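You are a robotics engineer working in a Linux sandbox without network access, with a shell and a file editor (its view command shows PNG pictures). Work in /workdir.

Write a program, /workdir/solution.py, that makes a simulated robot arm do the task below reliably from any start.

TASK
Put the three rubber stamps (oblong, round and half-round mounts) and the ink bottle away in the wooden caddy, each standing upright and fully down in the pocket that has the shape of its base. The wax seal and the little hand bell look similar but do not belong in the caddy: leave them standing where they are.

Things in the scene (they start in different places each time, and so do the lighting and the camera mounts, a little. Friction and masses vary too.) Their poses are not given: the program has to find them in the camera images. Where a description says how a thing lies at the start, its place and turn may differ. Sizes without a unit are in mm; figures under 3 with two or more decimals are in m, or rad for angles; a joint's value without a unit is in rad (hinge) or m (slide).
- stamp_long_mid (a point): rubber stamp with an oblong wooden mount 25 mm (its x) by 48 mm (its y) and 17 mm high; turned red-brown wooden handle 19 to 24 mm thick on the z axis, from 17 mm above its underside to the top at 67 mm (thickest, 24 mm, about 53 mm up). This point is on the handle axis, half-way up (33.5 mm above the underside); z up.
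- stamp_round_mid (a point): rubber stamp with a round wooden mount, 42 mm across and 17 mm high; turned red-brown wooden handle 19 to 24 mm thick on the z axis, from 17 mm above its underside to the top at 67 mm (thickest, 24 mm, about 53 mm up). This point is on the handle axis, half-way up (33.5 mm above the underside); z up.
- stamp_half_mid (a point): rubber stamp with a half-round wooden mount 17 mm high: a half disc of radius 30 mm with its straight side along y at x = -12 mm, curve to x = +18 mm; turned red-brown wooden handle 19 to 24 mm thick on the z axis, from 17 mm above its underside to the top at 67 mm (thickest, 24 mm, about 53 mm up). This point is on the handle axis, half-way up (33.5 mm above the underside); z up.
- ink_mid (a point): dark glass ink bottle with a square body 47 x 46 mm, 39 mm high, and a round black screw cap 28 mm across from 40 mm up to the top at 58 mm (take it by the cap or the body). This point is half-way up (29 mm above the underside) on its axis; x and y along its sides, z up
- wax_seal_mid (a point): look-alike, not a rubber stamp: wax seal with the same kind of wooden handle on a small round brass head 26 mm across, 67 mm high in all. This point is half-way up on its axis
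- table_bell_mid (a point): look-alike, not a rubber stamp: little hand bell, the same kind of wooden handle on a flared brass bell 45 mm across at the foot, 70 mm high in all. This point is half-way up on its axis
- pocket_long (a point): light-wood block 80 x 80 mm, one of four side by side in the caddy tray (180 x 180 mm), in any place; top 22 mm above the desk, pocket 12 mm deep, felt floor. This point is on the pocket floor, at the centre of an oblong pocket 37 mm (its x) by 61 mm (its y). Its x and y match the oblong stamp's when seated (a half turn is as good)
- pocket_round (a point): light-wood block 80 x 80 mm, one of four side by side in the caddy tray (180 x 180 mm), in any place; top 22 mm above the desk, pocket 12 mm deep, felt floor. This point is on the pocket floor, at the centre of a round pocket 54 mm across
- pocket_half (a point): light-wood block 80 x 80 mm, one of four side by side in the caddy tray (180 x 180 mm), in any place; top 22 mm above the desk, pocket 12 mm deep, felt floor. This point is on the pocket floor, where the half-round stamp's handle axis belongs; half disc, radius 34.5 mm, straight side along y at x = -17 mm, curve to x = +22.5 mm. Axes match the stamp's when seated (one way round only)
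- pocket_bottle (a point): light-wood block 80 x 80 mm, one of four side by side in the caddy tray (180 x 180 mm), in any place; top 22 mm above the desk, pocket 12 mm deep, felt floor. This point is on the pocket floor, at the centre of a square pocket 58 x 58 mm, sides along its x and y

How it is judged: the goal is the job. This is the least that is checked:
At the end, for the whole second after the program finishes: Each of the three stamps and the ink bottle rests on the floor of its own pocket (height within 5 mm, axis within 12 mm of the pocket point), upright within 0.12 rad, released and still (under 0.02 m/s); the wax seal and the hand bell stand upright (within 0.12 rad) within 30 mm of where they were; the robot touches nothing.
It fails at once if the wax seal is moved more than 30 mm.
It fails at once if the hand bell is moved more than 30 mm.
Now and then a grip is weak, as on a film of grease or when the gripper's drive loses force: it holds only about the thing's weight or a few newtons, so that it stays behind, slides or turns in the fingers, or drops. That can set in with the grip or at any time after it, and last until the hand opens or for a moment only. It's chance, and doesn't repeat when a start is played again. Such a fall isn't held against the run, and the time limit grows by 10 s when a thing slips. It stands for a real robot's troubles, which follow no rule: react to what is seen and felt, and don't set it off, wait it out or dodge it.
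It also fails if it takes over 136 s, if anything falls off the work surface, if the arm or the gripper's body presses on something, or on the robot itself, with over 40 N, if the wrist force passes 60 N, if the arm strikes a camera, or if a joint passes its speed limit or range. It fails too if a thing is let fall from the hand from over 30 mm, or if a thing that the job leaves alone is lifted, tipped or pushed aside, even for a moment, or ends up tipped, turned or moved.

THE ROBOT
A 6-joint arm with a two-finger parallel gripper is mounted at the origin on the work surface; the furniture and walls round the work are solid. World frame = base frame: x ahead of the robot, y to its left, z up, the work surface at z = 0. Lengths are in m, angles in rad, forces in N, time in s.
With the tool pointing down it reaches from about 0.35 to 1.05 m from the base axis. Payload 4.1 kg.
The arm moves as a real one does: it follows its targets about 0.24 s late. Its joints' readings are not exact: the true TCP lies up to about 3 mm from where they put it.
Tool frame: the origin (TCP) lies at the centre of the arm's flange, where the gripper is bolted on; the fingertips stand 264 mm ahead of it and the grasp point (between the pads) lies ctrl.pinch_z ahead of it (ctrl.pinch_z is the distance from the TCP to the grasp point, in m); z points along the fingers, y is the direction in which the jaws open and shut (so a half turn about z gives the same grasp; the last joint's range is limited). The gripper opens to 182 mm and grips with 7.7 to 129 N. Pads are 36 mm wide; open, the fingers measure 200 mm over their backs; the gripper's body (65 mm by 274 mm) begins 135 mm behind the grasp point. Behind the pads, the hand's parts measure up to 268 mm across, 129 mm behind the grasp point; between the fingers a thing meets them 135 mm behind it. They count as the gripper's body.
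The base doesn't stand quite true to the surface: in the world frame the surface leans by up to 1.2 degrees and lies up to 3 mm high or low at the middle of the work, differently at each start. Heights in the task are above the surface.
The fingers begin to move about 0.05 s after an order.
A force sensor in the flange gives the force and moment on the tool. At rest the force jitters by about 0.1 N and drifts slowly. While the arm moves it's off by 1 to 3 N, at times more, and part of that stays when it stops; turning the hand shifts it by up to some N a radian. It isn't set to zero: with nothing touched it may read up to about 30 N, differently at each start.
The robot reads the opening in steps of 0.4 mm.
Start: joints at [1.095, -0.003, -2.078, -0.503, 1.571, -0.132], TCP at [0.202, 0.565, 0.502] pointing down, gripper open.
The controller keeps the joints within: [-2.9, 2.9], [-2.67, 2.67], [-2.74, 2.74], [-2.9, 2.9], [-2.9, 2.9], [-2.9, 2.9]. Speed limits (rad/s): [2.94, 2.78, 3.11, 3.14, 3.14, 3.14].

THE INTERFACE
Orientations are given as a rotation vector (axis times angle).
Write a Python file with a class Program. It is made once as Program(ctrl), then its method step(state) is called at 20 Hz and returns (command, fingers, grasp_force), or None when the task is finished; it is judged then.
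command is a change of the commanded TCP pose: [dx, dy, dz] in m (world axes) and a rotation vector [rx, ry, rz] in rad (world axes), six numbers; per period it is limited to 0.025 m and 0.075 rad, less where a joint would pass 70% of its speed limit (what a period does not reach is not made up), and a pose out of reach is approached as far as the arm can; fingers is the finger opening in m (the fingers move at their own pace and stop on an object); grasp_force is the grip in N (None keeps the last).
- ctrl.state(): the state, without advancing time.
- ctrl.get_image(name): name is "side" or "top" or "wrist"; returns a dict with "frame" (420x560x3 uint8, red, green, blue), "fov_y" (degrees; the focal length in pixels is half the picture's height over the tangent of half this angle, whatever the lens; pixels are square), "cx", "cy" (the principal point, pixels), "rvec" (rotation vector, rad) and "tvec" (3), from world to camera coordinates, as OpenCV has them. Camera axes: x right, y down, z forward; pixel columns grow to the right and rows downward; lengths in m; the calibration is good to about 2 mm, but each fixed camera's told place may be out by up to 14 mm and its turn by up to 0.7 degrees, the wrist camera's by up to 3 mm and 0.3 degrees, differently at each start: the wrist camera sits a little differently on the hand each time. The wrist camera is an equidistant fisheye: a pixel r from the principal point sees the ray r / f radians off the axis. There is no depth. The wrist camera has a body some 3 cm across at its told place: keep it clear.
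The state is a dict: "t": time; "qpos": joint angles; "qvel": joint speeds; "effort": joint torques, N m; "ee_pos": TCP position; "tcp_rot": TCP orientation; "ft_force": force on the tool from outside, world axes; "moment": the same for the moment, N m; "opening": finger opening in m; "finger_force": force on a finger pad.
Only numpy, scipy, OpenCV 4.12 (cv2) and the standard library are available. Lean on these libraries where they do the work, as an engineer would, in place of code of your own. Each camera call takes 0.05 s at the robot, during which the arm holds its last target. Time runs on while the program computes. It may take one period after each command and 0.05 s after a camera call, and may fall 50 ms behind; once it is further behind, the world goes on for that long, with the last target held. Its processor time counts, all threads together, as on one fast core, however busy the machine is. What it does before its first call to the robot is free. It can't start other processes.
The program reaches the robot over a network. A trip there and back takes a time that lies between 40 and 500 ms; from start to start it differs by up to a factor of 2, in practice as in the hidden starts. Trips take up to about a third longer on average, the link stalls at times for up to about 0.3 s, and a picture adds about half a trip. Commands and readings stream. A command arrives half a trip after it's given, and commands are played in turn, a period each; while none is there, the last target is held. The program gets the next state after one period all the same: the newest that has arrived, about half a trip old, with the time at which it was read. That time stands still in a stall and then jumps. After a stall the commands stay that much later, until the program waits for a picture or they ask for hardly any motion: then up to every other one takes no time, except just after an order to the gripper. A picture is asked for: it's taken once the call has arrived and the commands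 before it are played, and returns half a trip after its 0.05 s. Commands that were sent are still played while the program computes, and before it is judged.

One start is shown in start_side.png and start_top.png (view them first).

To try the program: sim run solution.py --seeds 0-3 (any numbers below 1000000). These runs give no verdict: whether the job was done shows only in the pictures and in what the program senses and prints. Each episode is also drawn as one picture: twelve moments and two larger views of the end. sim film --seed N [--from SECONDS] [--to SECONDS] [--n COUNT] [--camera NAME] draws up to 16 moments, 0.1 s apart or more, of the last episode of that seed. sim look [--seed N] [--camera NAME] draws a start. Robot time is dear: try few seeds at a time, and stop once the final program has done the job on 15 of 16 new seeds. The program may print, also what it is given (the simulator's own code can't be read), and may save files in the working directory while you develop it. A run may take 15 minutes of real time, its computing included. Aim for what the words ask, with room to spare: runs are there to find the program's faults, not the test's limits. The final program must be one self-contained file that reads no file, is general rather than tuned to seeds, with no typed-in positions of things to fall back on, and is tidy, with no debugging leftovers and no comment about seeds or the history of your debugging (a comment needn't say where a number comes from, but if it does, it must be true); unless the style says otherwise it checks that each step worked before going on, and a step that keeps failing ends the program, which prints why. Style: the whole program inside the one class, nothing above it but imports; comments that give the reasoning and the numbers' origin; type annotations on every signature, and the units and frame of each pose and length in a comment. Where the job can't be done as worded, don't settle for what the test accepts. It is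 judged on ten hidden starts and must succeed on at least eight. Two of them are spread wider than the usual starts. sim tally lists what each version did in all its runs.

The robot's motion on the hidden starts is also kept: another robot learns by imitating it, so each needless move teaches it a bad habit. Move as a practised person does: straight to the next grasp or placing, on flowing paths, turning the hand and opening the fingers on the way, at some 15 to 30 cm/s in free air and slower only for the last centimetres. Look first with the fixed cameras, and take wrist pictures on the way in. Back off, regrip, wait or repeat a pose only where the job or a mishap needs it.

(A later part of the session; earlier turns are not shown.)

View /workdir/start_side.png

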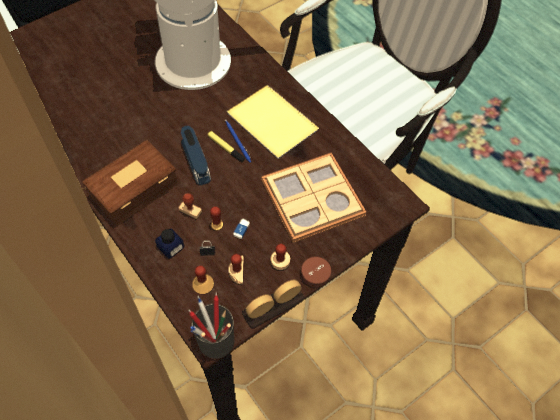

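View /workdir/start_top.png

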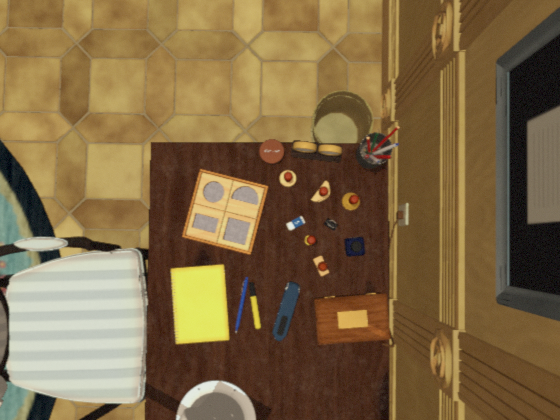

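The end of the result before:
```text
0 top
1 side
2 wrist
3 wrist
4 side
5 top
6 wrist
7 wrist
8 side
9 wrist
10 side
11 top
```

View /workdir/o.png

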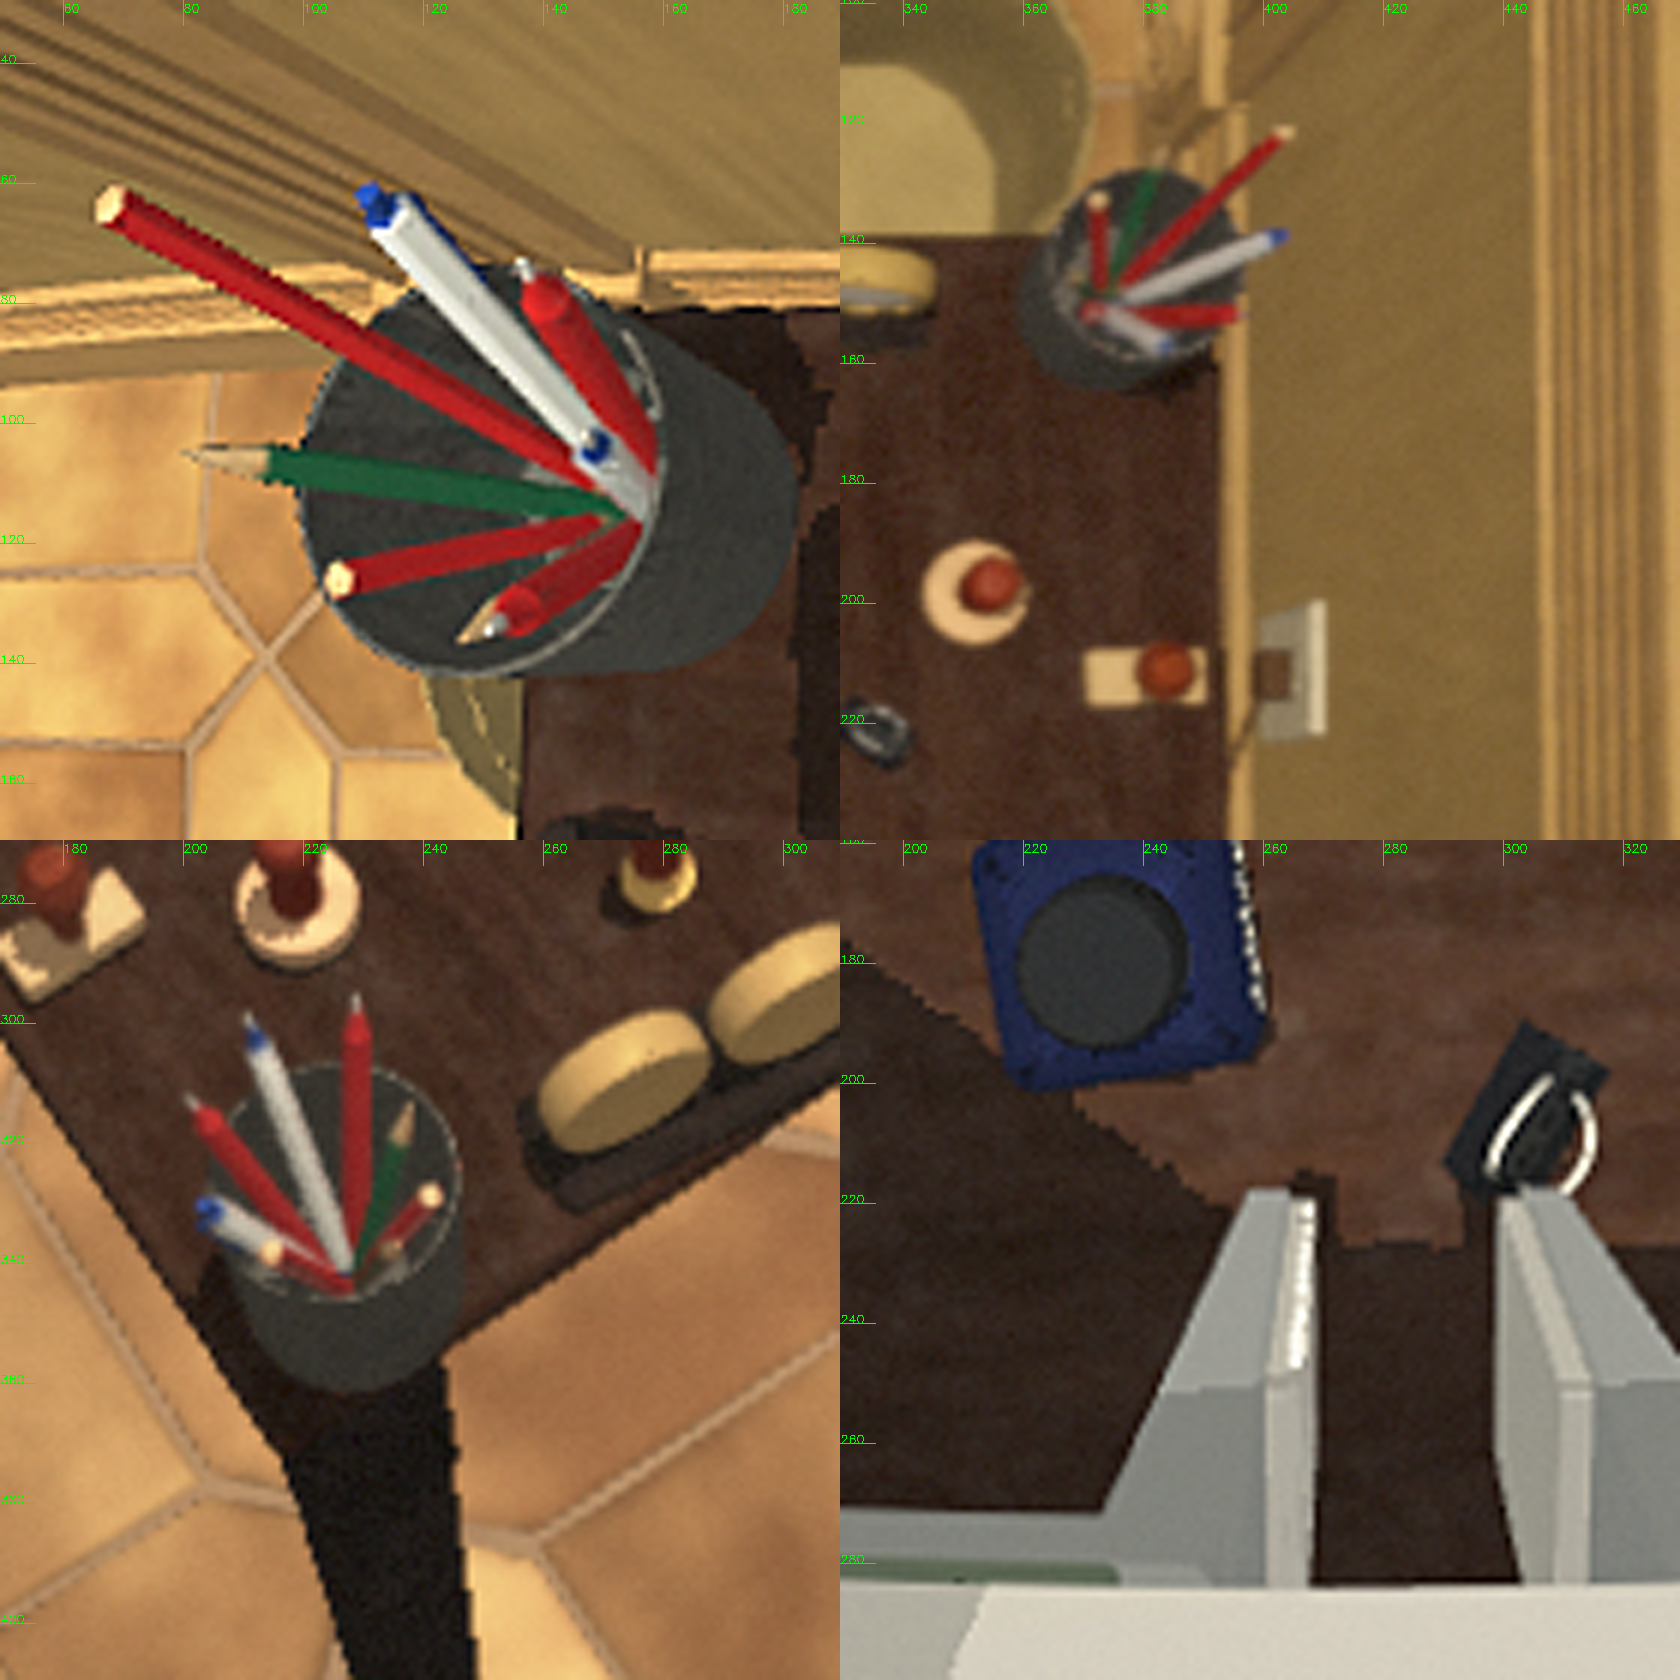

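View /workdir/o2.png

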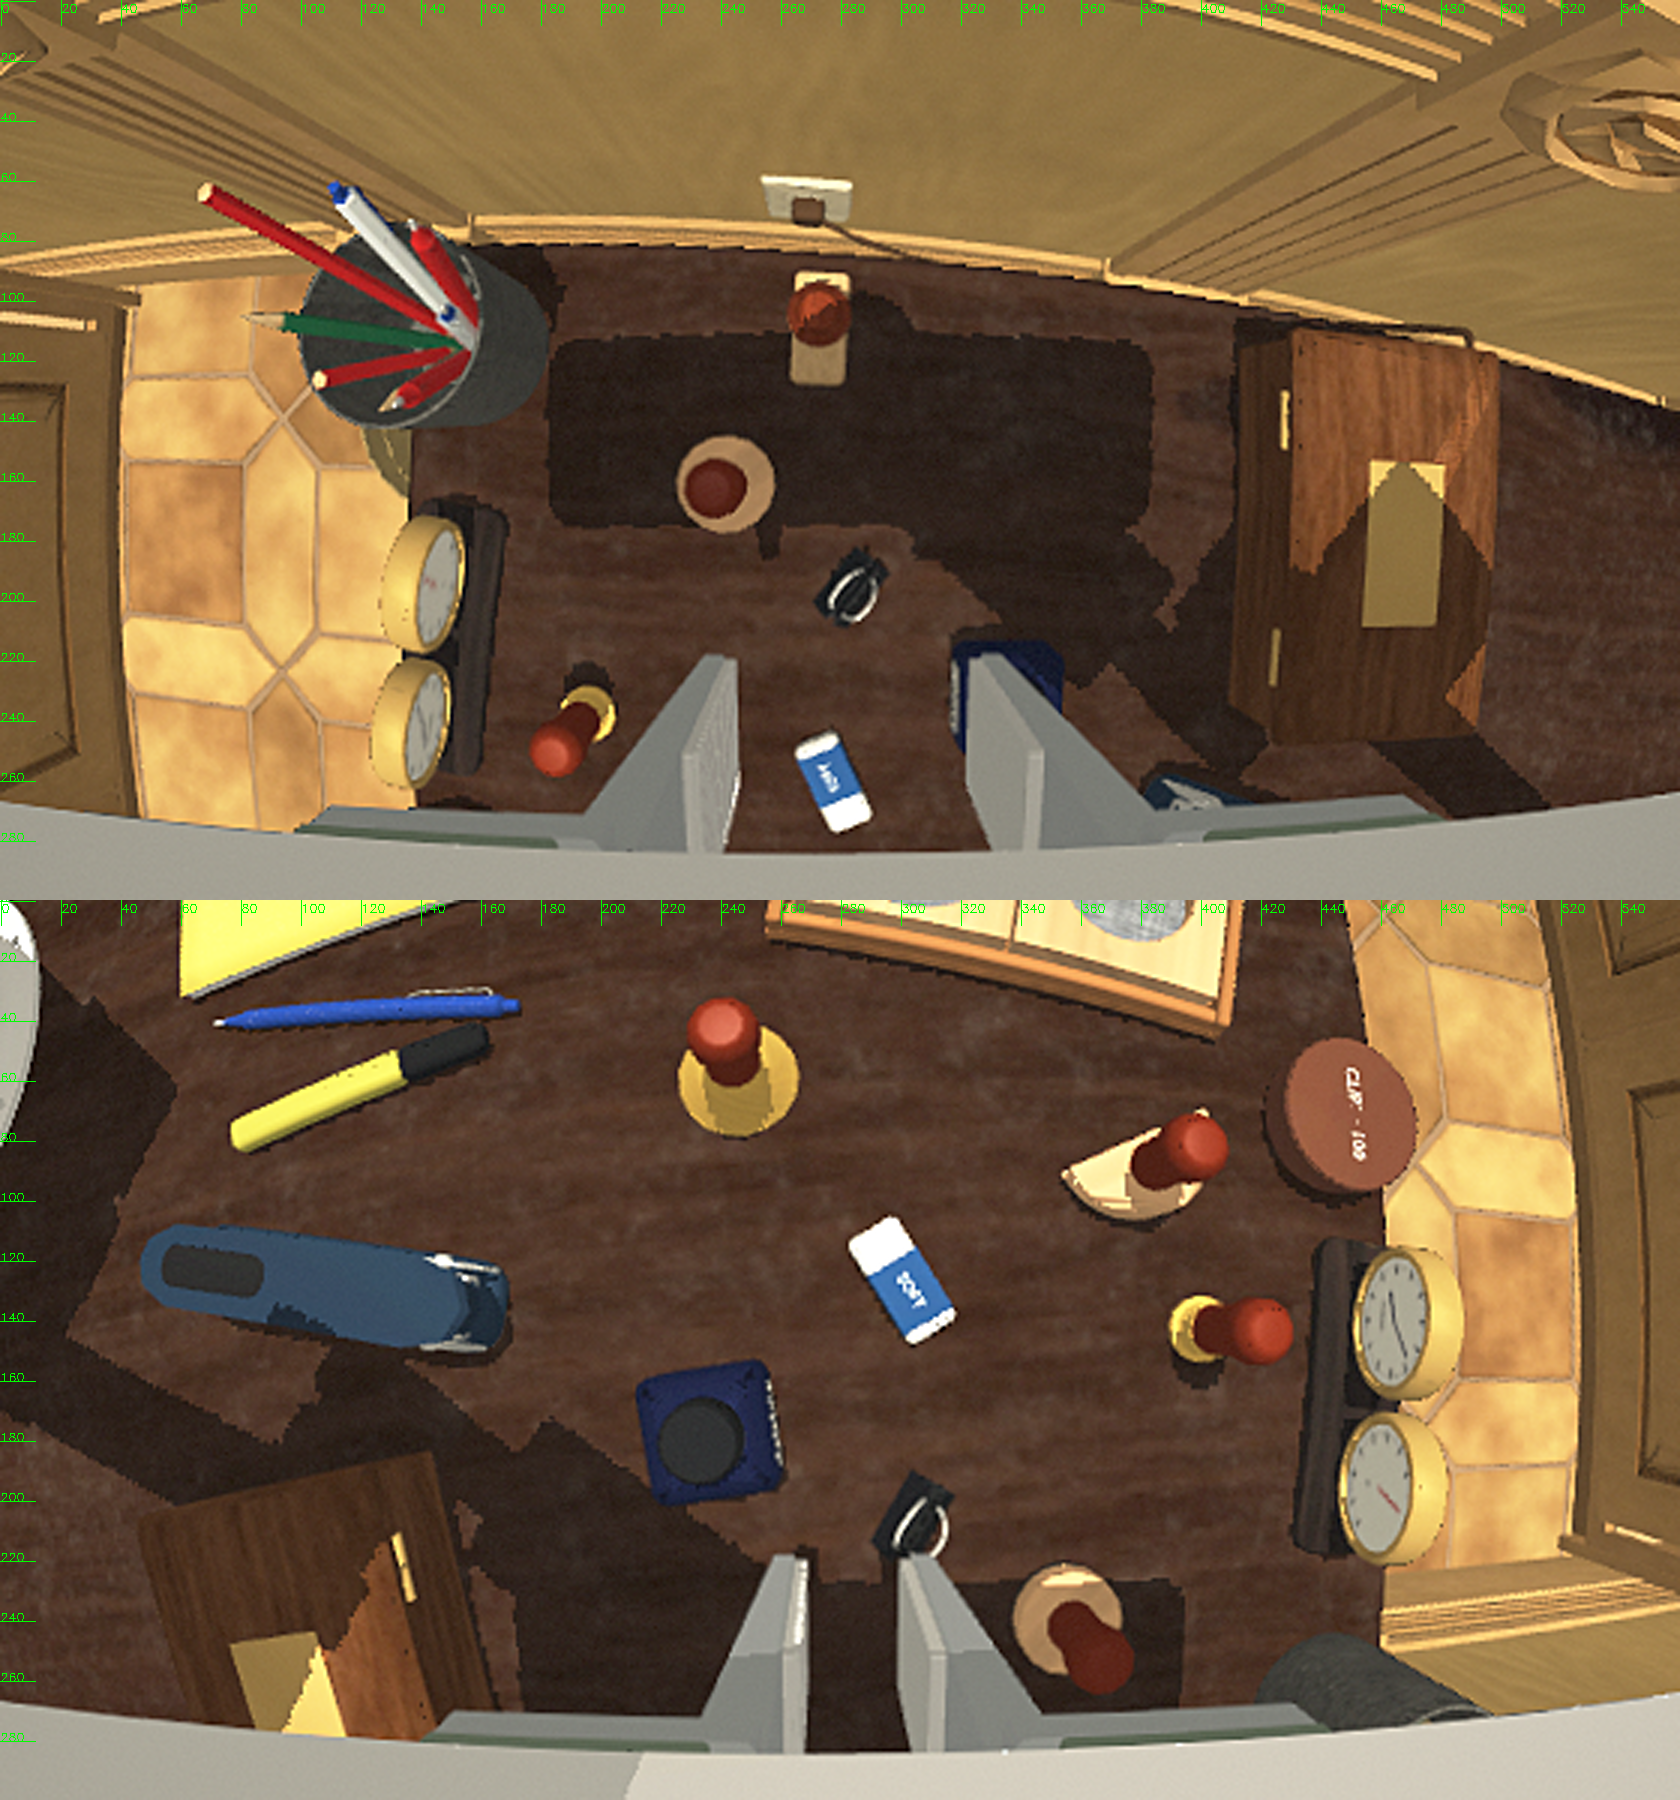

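```bash
cd /workdir; cat > v5.py <<'E'
import pickle,glob,numpy as np,cv2
np.set_printoptions(precision=4,suppress=True,linewidth=200)
log,pics=pickle.load(open(sorted(glob.glob('data/p1*'))[-1],'rb'))
def ray(i,u,v):
    d=pics[i];R=cv2.Rodrigues(d['rvec'])[0];f=210/np.tan(np.radians(d['fov_y'])/2)
    x,y=(u-d['cx'])/f,(v-d['cy'])/f
    if d['name']=='wrist':
        r=np.hypot(x,y);w=np.array([x/r*np.sin(r),y/r*np.sin(r),np.cos(r)])
    else: w=np.array([x,y,1]);w/=np.linalg.norm(w)
    return -R.T@d['tvec'],R.T@w
def tri(*o):
    A=0;b=0;rs=[ray(*k) for k in o]
    for c,w in rs: M=np.eye(3)-np.outer(w,w);A=A+M;b=b+M@c
    p=np.linalg.solve(A,b);return p,np.array([np.linalg.norm(np.cross(p-c,w)) for c,w in rs])
print(tri((7,68,63.5),(0,403.5,121.5),(1,214.5,338)))
print(tri((7,111,62),(0,403,139),(1,204,331.5)))
print(tri((7,136.5,74),(0,397,152),(1,201,313)))
print(tri((7,148.5,104),(0,384,157),(1,210.5,298.5)))
print(tri((7,131,134),(0,371,152),(1,229,295.5)))
print('socket',tri((7,254,59),(0,410,200)),tri((7,284,60),(0,410,222)))
print('eraser',tri((7,277,260),(9,301,127)),'knob round',tri((7,238,162),(9,367,253)),'knob seal',tri((7,185,250),(9,420,144)))
print('clock top',tri((7,138,195),(9,472,192)))
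def onz(i,u,v,z):
    c,w=ray(i,u,v);return c+w*(z-c[2])/w[2]
print('desk edge',onz(7,220,80,0),onz(7,330,86,0),onz(7,136,150,0),'box',onz(7,412,230,0))
print('box top',tri((7,422,246),(9,143,184)))
# fingers in tool frame
from scipy.spatial.transform import Rotation as Ro
for u,v in [(257,218),(264,218),(268,219),(300,219),(310,219),(233,271),(346,272),(260,250),(268,250),(314,251),(310,251)]:
    d=pics[9];f=210/np.tan(np.radians(d['fov_y'])/2);x,y=(u-d['cx'])/f,(v-d['cy'])/f;r=np.hypot(x,y);w=np.array([x/r*np.sin(r),y/r*np.sin(r),np.cos(r)])
    w=np.array([[-0.0005,-0.9807,-0.1955],[1,-0.0005,-0.0004],[0.0003,-0.1955,0.9807]])@w;c=np.array([0.0702,-0.0057,0.0203])
    print(u,v,c+w*(0.018-c[0])/w[0], c+w*(0.264-c[2])/w[2])
# kinematics
from scipy.optimize import least_squares
Q=np.array([s['qpos'] for s,*_ in log]);P=np.array([s['ee_pos'] for s,*_ in log])
print(Q[:,1]-Q[:,2]-Q[:,3])
E
python3 v5.py | head -30
```

```text
(array([ 0.7158, -0.4121,  0.1818]), array([0.0026, 0.0036, 0.0016]))
(array([ 0.6838, -0.4173,  0.1523]), array([0.002 , 0.0025, 0.0008]))
(array([ 0.653 , -0.4036,  0.1548]), array([0.0022, 0.0029, 0.0014]))
(array([ 0.6395, -0.375 ,  0.1543]), array([0.0037, 0.0053, 0.0023]))
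(array([ 0.6528, -0.3459,  0.1557]), array([0.0022, 0.0032, 0.0013]))
socket (array([ 0.5866, -0.5449, -0.3096]), array([0.0021, 0.0021])) (array([ 0.5187, -0.5511, -0.3297]), array([0.0016, 0.0016]))
eraser (array([ 0.5018, -0.1938,  0.021 ]), array([0.0012, 0.0012])) knob round (array([ 0.5586, -0.3219,  0.0681]), array([0.0003, 0.0003])) knob seal (array([ 0.6139, -0.2139,  0.0729]), array([0.0017, 0.0017]))
clock top (array([ 0.6895, -0.2692,  0.0504]), array([0.0022, 0.0022]))
desk edge [ 0.6013 -0.4276  0.    ] [ 0.4537 -0.4324  0.    ] [ 0.7157 -0.3255  0.    ] box [ 0.3091 -0.246   0.    ]
box top (array([ 0.3331, -0.2413,  0.0705]), array([0.0079, 0.0079]))
257 218 [ 0.018  -0.0199  0.2526] [ 0.0154 -0.0206  0.264 ]
264 218 [ 0.018  -0.0147  0.2526] [ 0.0154 -0.0152  0.264 ]
268 219 [ 0.018  -0.0117  0.2493] [ 0.0146 -0.0121  0.264 ]
300 219 [0.018  0.0114 0.2492] [0.0146 0.0125 0.264 ]
310 219 [0.018  0.0187 0.2491] [0.0146 0.0203 0.264 ]
233 271 [ 0.018  -0.0242  0.1491] [-0.0286 -0.0408  0.264 ]
346 272 [0.018  0.024  0.1472] [-0.03    0.0512  0.264 ]
260 250 [ 0.018  -0.014   0.1781] [-0.0104 -0.0186  0.264 ]
268 250 [ 0.018  -0.01    0.1781] [-0.0104 -0.0123  0.264 ]
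314 251 [0.018  0.0134 0.1762] [-0.0114  0.0241  0.264 ]
310 251 [0.018  0.0113 0.1762] [-0.0114  0.0209  0.264 ]
[2.5785 2.5786 2.5785 2.5786 2.5785 2.5786 2.5784 2.5773 2.5749 2.5756 2.5796 2.5842 2.5883 2.5934 2.5993 2.6033 2.6081 2.6136 2.6175 2.6221 2.6274 2.6311 2.6355 2.6399 2.6449 2.6485 2.6535 2.6571
 2.6623 2.6662 2.6712 2.6775 2.6825 2.6901 2.6962 2.7043 2.7147 2.7247 2.7356 2.745  2.7556 2.7689 2.782  2.794  2.812  2.8287 2.8464 2.8617 2.8839 2.8997 2.9169 2.9325 2.9469 2.9624 2.9728 2.9846
 2.9955 3.0052 3.0149 3.0219 3.0272 3.044  3.0454 3.0466 3.0471 3.0474 3.0475 3.0476 3.0476 3.0477 3.0478 3.0479 3.048  3.0482 3.0481 3.0482 3.0482 3.0485 3.0509 3.0558 3.0607 3.0688 3.0813 3.0945
 3.1071 3.1238 3.1439 3.1619 3.1806 3.1962 3.215  3.2366 3.2542 3.271  3.2865 3.3006 3.313  3.3438 3.3471 3.3491 3.35   3.35   3.3498 3.3492 3.3489 3.3477 3.3418 3.3323 3.3208 3.3074 3.2951 3.2791
 3.2617 3.2401 3.2205 3.2035 3.1825 3.1572 3.1351 3.1165 3.0903 3.0679 3.0495 3.024  3.0026 2.9819 2.962  2.943  2.9251 2.9109 2.8952 2.8809 2.8681 2.8202 2.8174 2.8153 2.8137 2.8127 2.8122 2.8121
 2.8122 2.812  2.8121 2.8121 2.8121 2.8121 2.8121 2.8128 2.8155 2.8179 2.8228 2.827  2.8325 2.8399 2.8457 2.853  2.8607 2.8686 2.8783 2.8852 2.8954 2.9029 2.912  2.9214 2.9309 2.9422 2.9521 2.9604
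 2.9706 2.9808 2.9927 3.0014 3.0118 3.0241 3.0328 3.0433 3.0538 3.066  3.0764 3.085  3.0953 3.1054 3.1155 3.1254 3.1352 3.1465 3.1558 3.1635 3.174  3.1813 3.1911 3.1993 3.2059 3.2148 3.2219 3.2276
 3.2342 3.2413 3.2459 3.2519 3.2566 3.2602 3.264  3.2991 3.3002 3.3008 3.3014 3.302  3.3022 3.3026 3.3028 3.3029 3.303  3.3031]
```

```bash
cd /workdir; cat > v6.py <<'E'
import pickle,glob,numpy as np,cv2
np.set_printoptions(precision=2,suppress=True,linewidth=200)
log,pics=pickle.load(open(sorted(glob.glob('data/p1*'))[-1],'rb'))
fr=[pickle.load(open('data/start_%03d.pkl'%i,'rb'))['top']['frame'][120:290,140:410] for i in (0,6,10,15,23)]
fr=[cv2.resize(f,(476,300),interpolation=cv2.INTER_CUBIC) for f in fr]+[pics[i]['frame'][:300,60:536] for i in (6,9)]
rows=[]
for f in fr:
    L=np.log(f.astype('f4')+4)
    m=np.median(L.reshape(-1,3),0);print(np.exp(m))
    a=L[...,0]-L[...,1];b=L[...,1]-L[...,2];l=L[...,1]
    cm=lambda x,lo,hi:cv2.applyColorMap(np.clip((x-lo)/(hi-lo)*255,0,255).astype('u1'),cv2.COLORMAP_TURBO)
    rows.append(np.hstack([f[...,::-1],cm(a,-.3,1.3),cm(b,-.6,1.0),cm(l,2.5,5.6)]))
cv2.imwrite('o.png',np.vstack(rows))
E
python3 v6.py
```

View /workdir/o.png

```text
[79. 54. 40.]
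[95. 68. 46.]
[92. 62. 42.]
[99. 71. 47.]
[74. 48. 35.]
[122.  96.  59.]
[88. 63. 49.]
```

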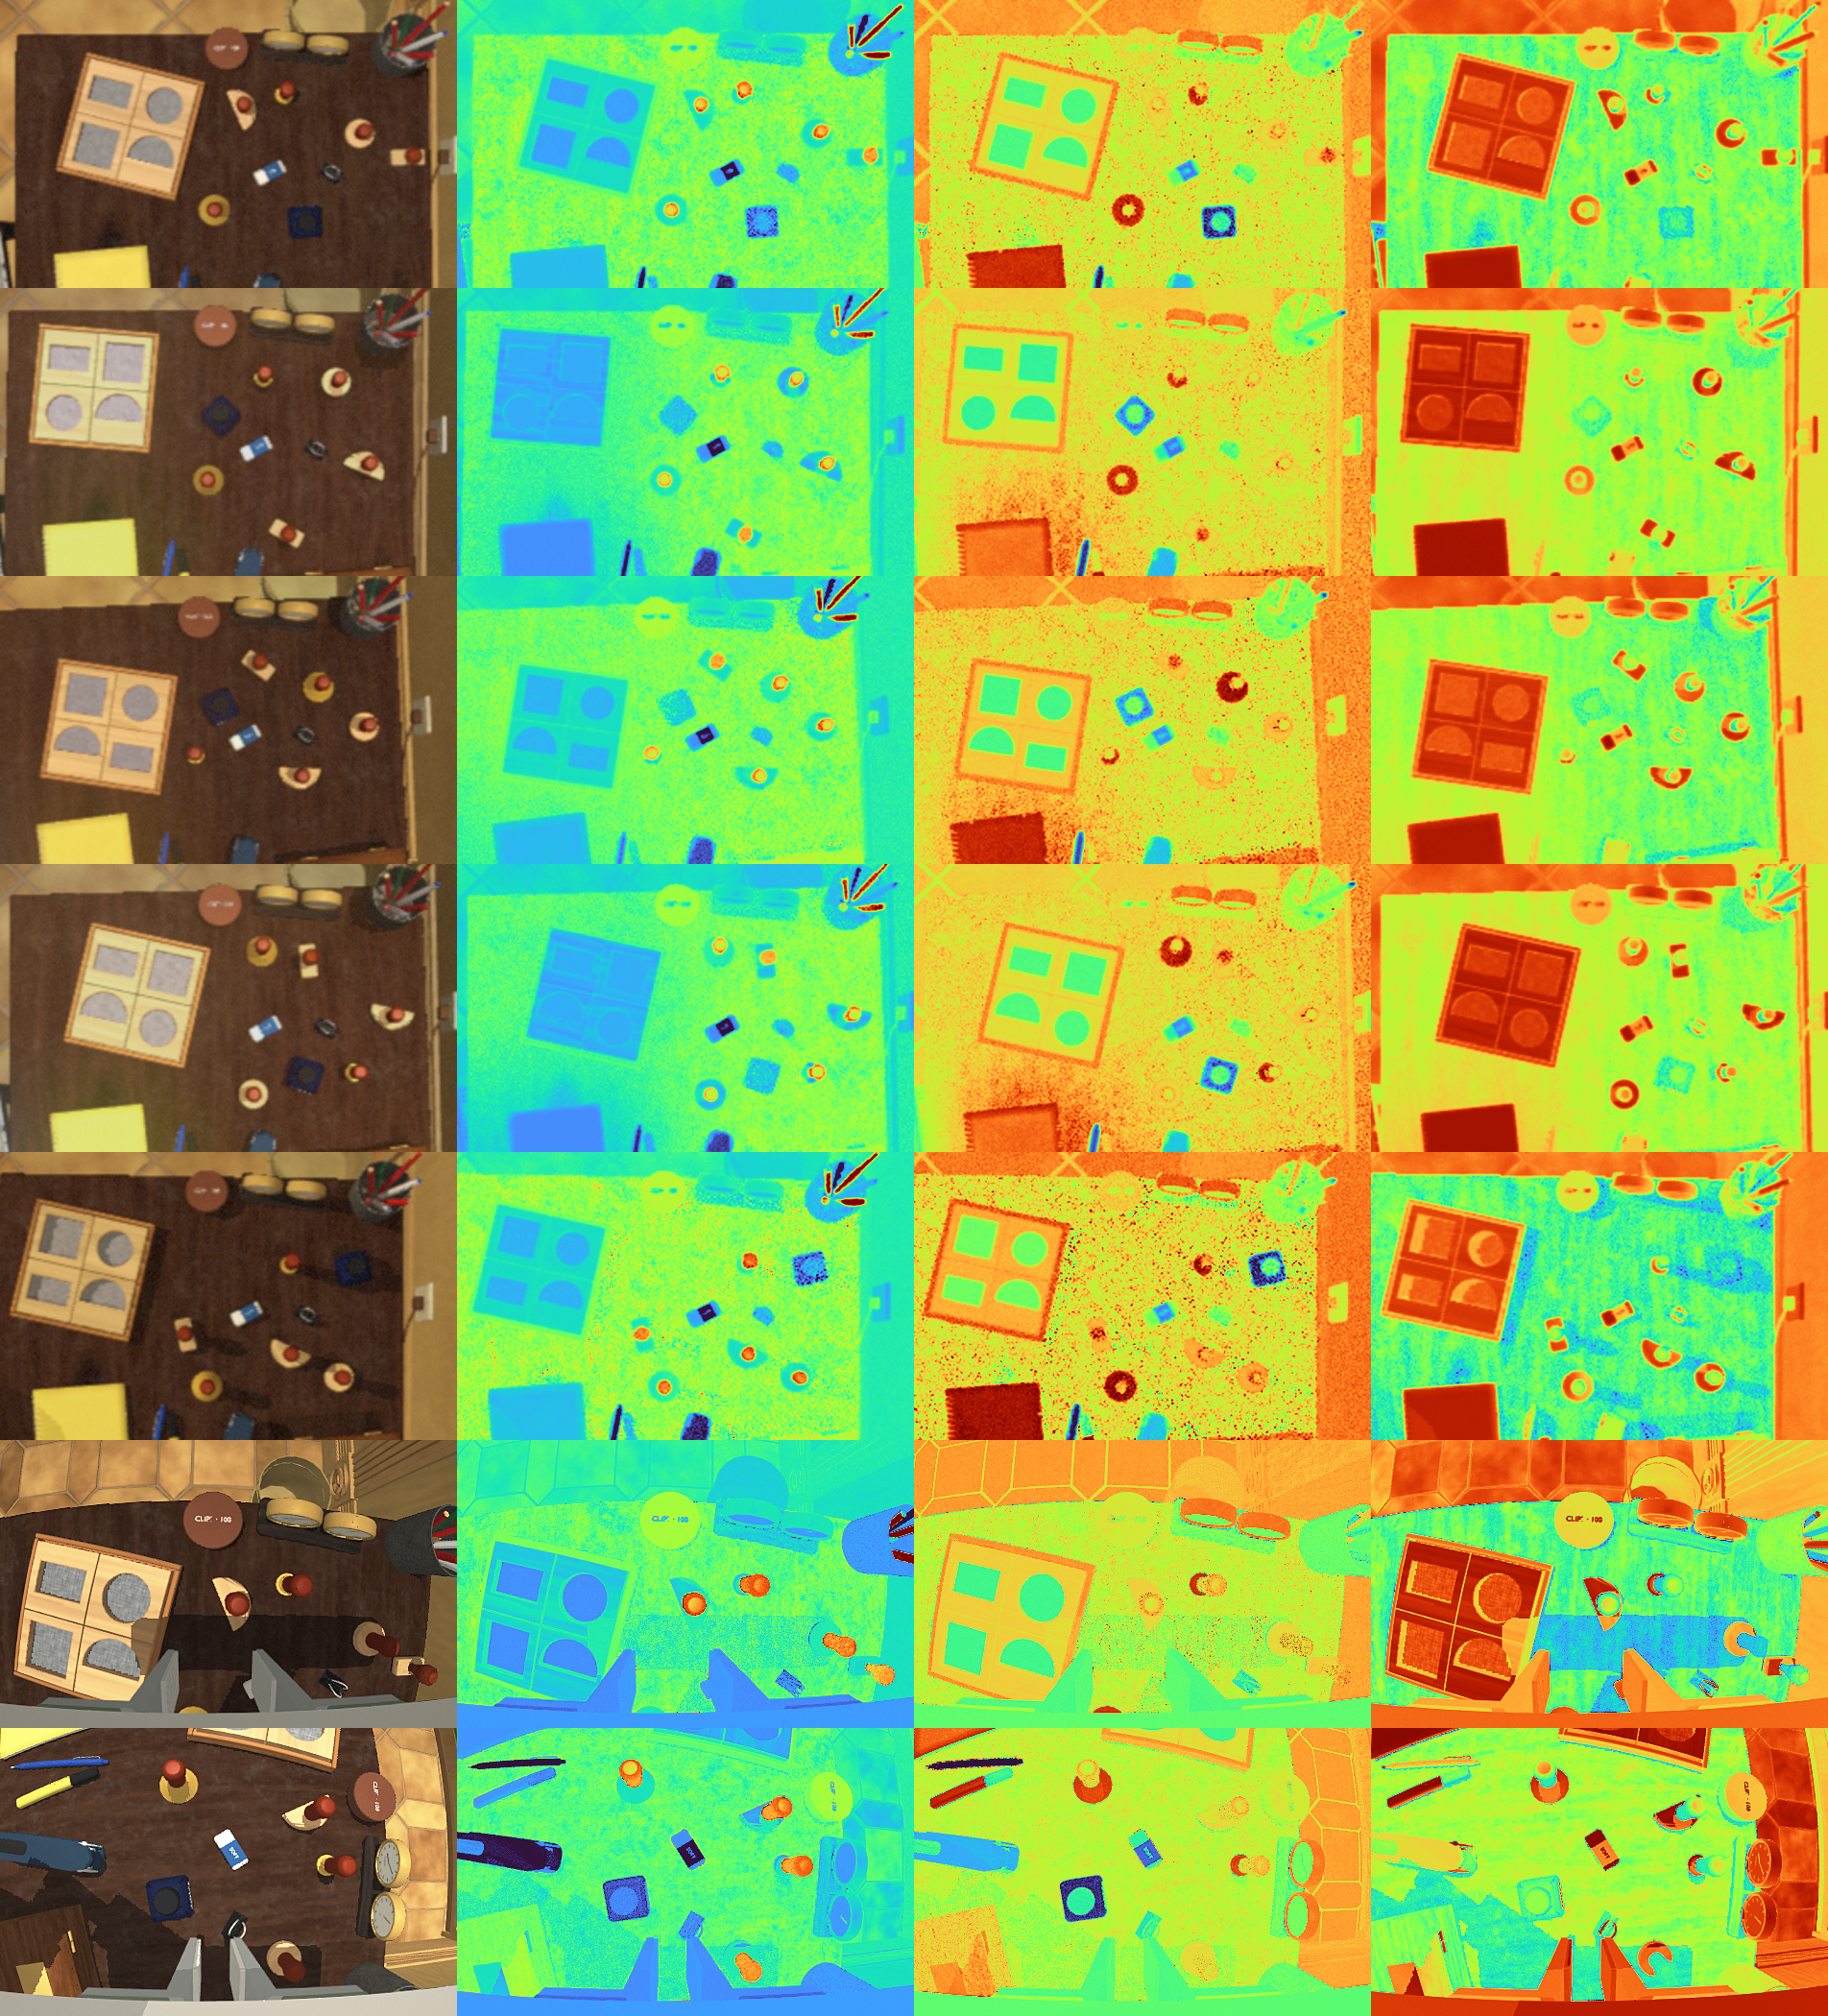

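```bash
cd /workdir; cat > v7.py <<'E'
import pickle,glob,numpy as np,cv2,time
from scipy.optimize import least_squares
from scipy.signal import lfilter
np.set_printoptions(precision=4,suppress=True,linewidth=200)
log,pics=pickle.load(open(sorted(glob.glob('data/p1*'))[-1],'rb'))
t=np.array([s['t'] for s,*_ in log]);P=np.array([s['ee_pos'] for s,*_ in log]);C=np.array([l[1] for l in log])
k=slice(1,60);g=np.arange(0,3.3,0.002)
def sim(x):
    c=np.interp(g-x[0],t[k],C[k,1])-C[0,1]
    for tau in x[1:]:
        a=np.exp(-.002/abs(tau));c=lfilter([1-a],[1,-a],c)
    return np.interp(t[k],g,c)+C[0,1]-P[k,1]
for x0 in ([.1,.1],[.1,.1,.05]):
    r=least_squares(sim,x0);print(r.x,r.fun.std())
for i in range(58,72):print(t[i],C[i],P[i])
p=np.random.rand(300,1,3)+[0,0,1];K=np.eye(3);z=np.zeros(3)
for f in (lambda:cv2.fisheye.projectPoints(p,z,z,K,np.zeros(4)),lambda:cv2.projectPoints(p,z,z,K,np.zeros(4))):
    t0=time.time()
    for i in range(100):o=f()
    print((time.time()-t0)*10,'ms',o[1].shape,o[1][:2])
def crop(i,x,y,w,h,k): return cv2.resize(pics[i]['frame'][y:y+h,x:x+w],None,fx=k,fy=k,interpolation=cv2.INTER_CUBIC)
cv2.imwrite('o.png',np.vstack([np.hstack([crop(6,430,170,100,100,8),crop(9,340,60,100,100,8)]),np.hstack([crop(3,180,60,200,200,4),crop(3,390,140,100,100,8)])])[...,::-1])
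E
python3 v7.py
```

View /workdir/o.png

```text
[0.2561 0.0949] 0.0009024276657917252
[ 0.2497  0.0944 -0.0078] 0.0009024575963804903
3.1583 [0.5197 0.0304 0.4201] [0.4998 0.0569 0.4231]
3.2083 [0.52 0.03 0.42] [0.5042 0.0512 0.4228]
3.25 [0.52 0.03 0.42] [0.5074 0.047  0.4225]
3.4583 [0.52 0.03 0.42] [0.5172 0.0336 0.4208]
3.5 [0.52 0.03 0.42] [0.518  0.0325 0.4206]
3.5583 [0.52 0.03 0.42] [0.5187 0.0315 0.4206]
3.6083 [0.52 0.03 0.42] [0.5191 0.0311 0.4206]
3.6583 [0.52 0.03 0.42] [0.5193 0.0308 0.4207]
3.7083 [0.52 0.03 0.42] [0.5195 0.0306 0.4208]
3.7583 [0.52 0.03 0.42] [0.5196 0.0305 0.4209]
3.8 [0.52 0.03 0.42] [0.5197 0.0305 0.4209]
3.85 [0.52 0.03 0.42] [0.5198 0.0304 0.4209]
3.9 [0.52 0.03 0.42] [0.5198 0.0304 0.4208]
3.9583 [0.52 0.03 0.42] [0.5199 0.0303 0.4208]
0.035343170166015625 ms (600, 15) [[ 0.3506  0.      1.      0.      0.1437  0.0589  0.0241  0.0099 -0.0644  0.9016 -0.5357  0.6111 -0.0762 -0.2018  0.5357]
 [ 0.      0.5357  0.      1.      0.2195  0.09    0.0369  0.0151 -0.9579  0.0644  0.3506 -0.0762  0.5445 -0.3083  0.    ]]
0.054132938385009766 ms (600, 14) [[-0.2543  1.1664 -0.6232  0.7691  0.     -0.3138  0.408   0.      1.      0.      0.2264  0.1256  0.5085  0.8877]
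 [-1.3884  0.2543  0.408   0.      0.7691 -0.4793  0.      0.6232  0.      1.      0.3458  0.1919  1.3316  0.5085]]
```

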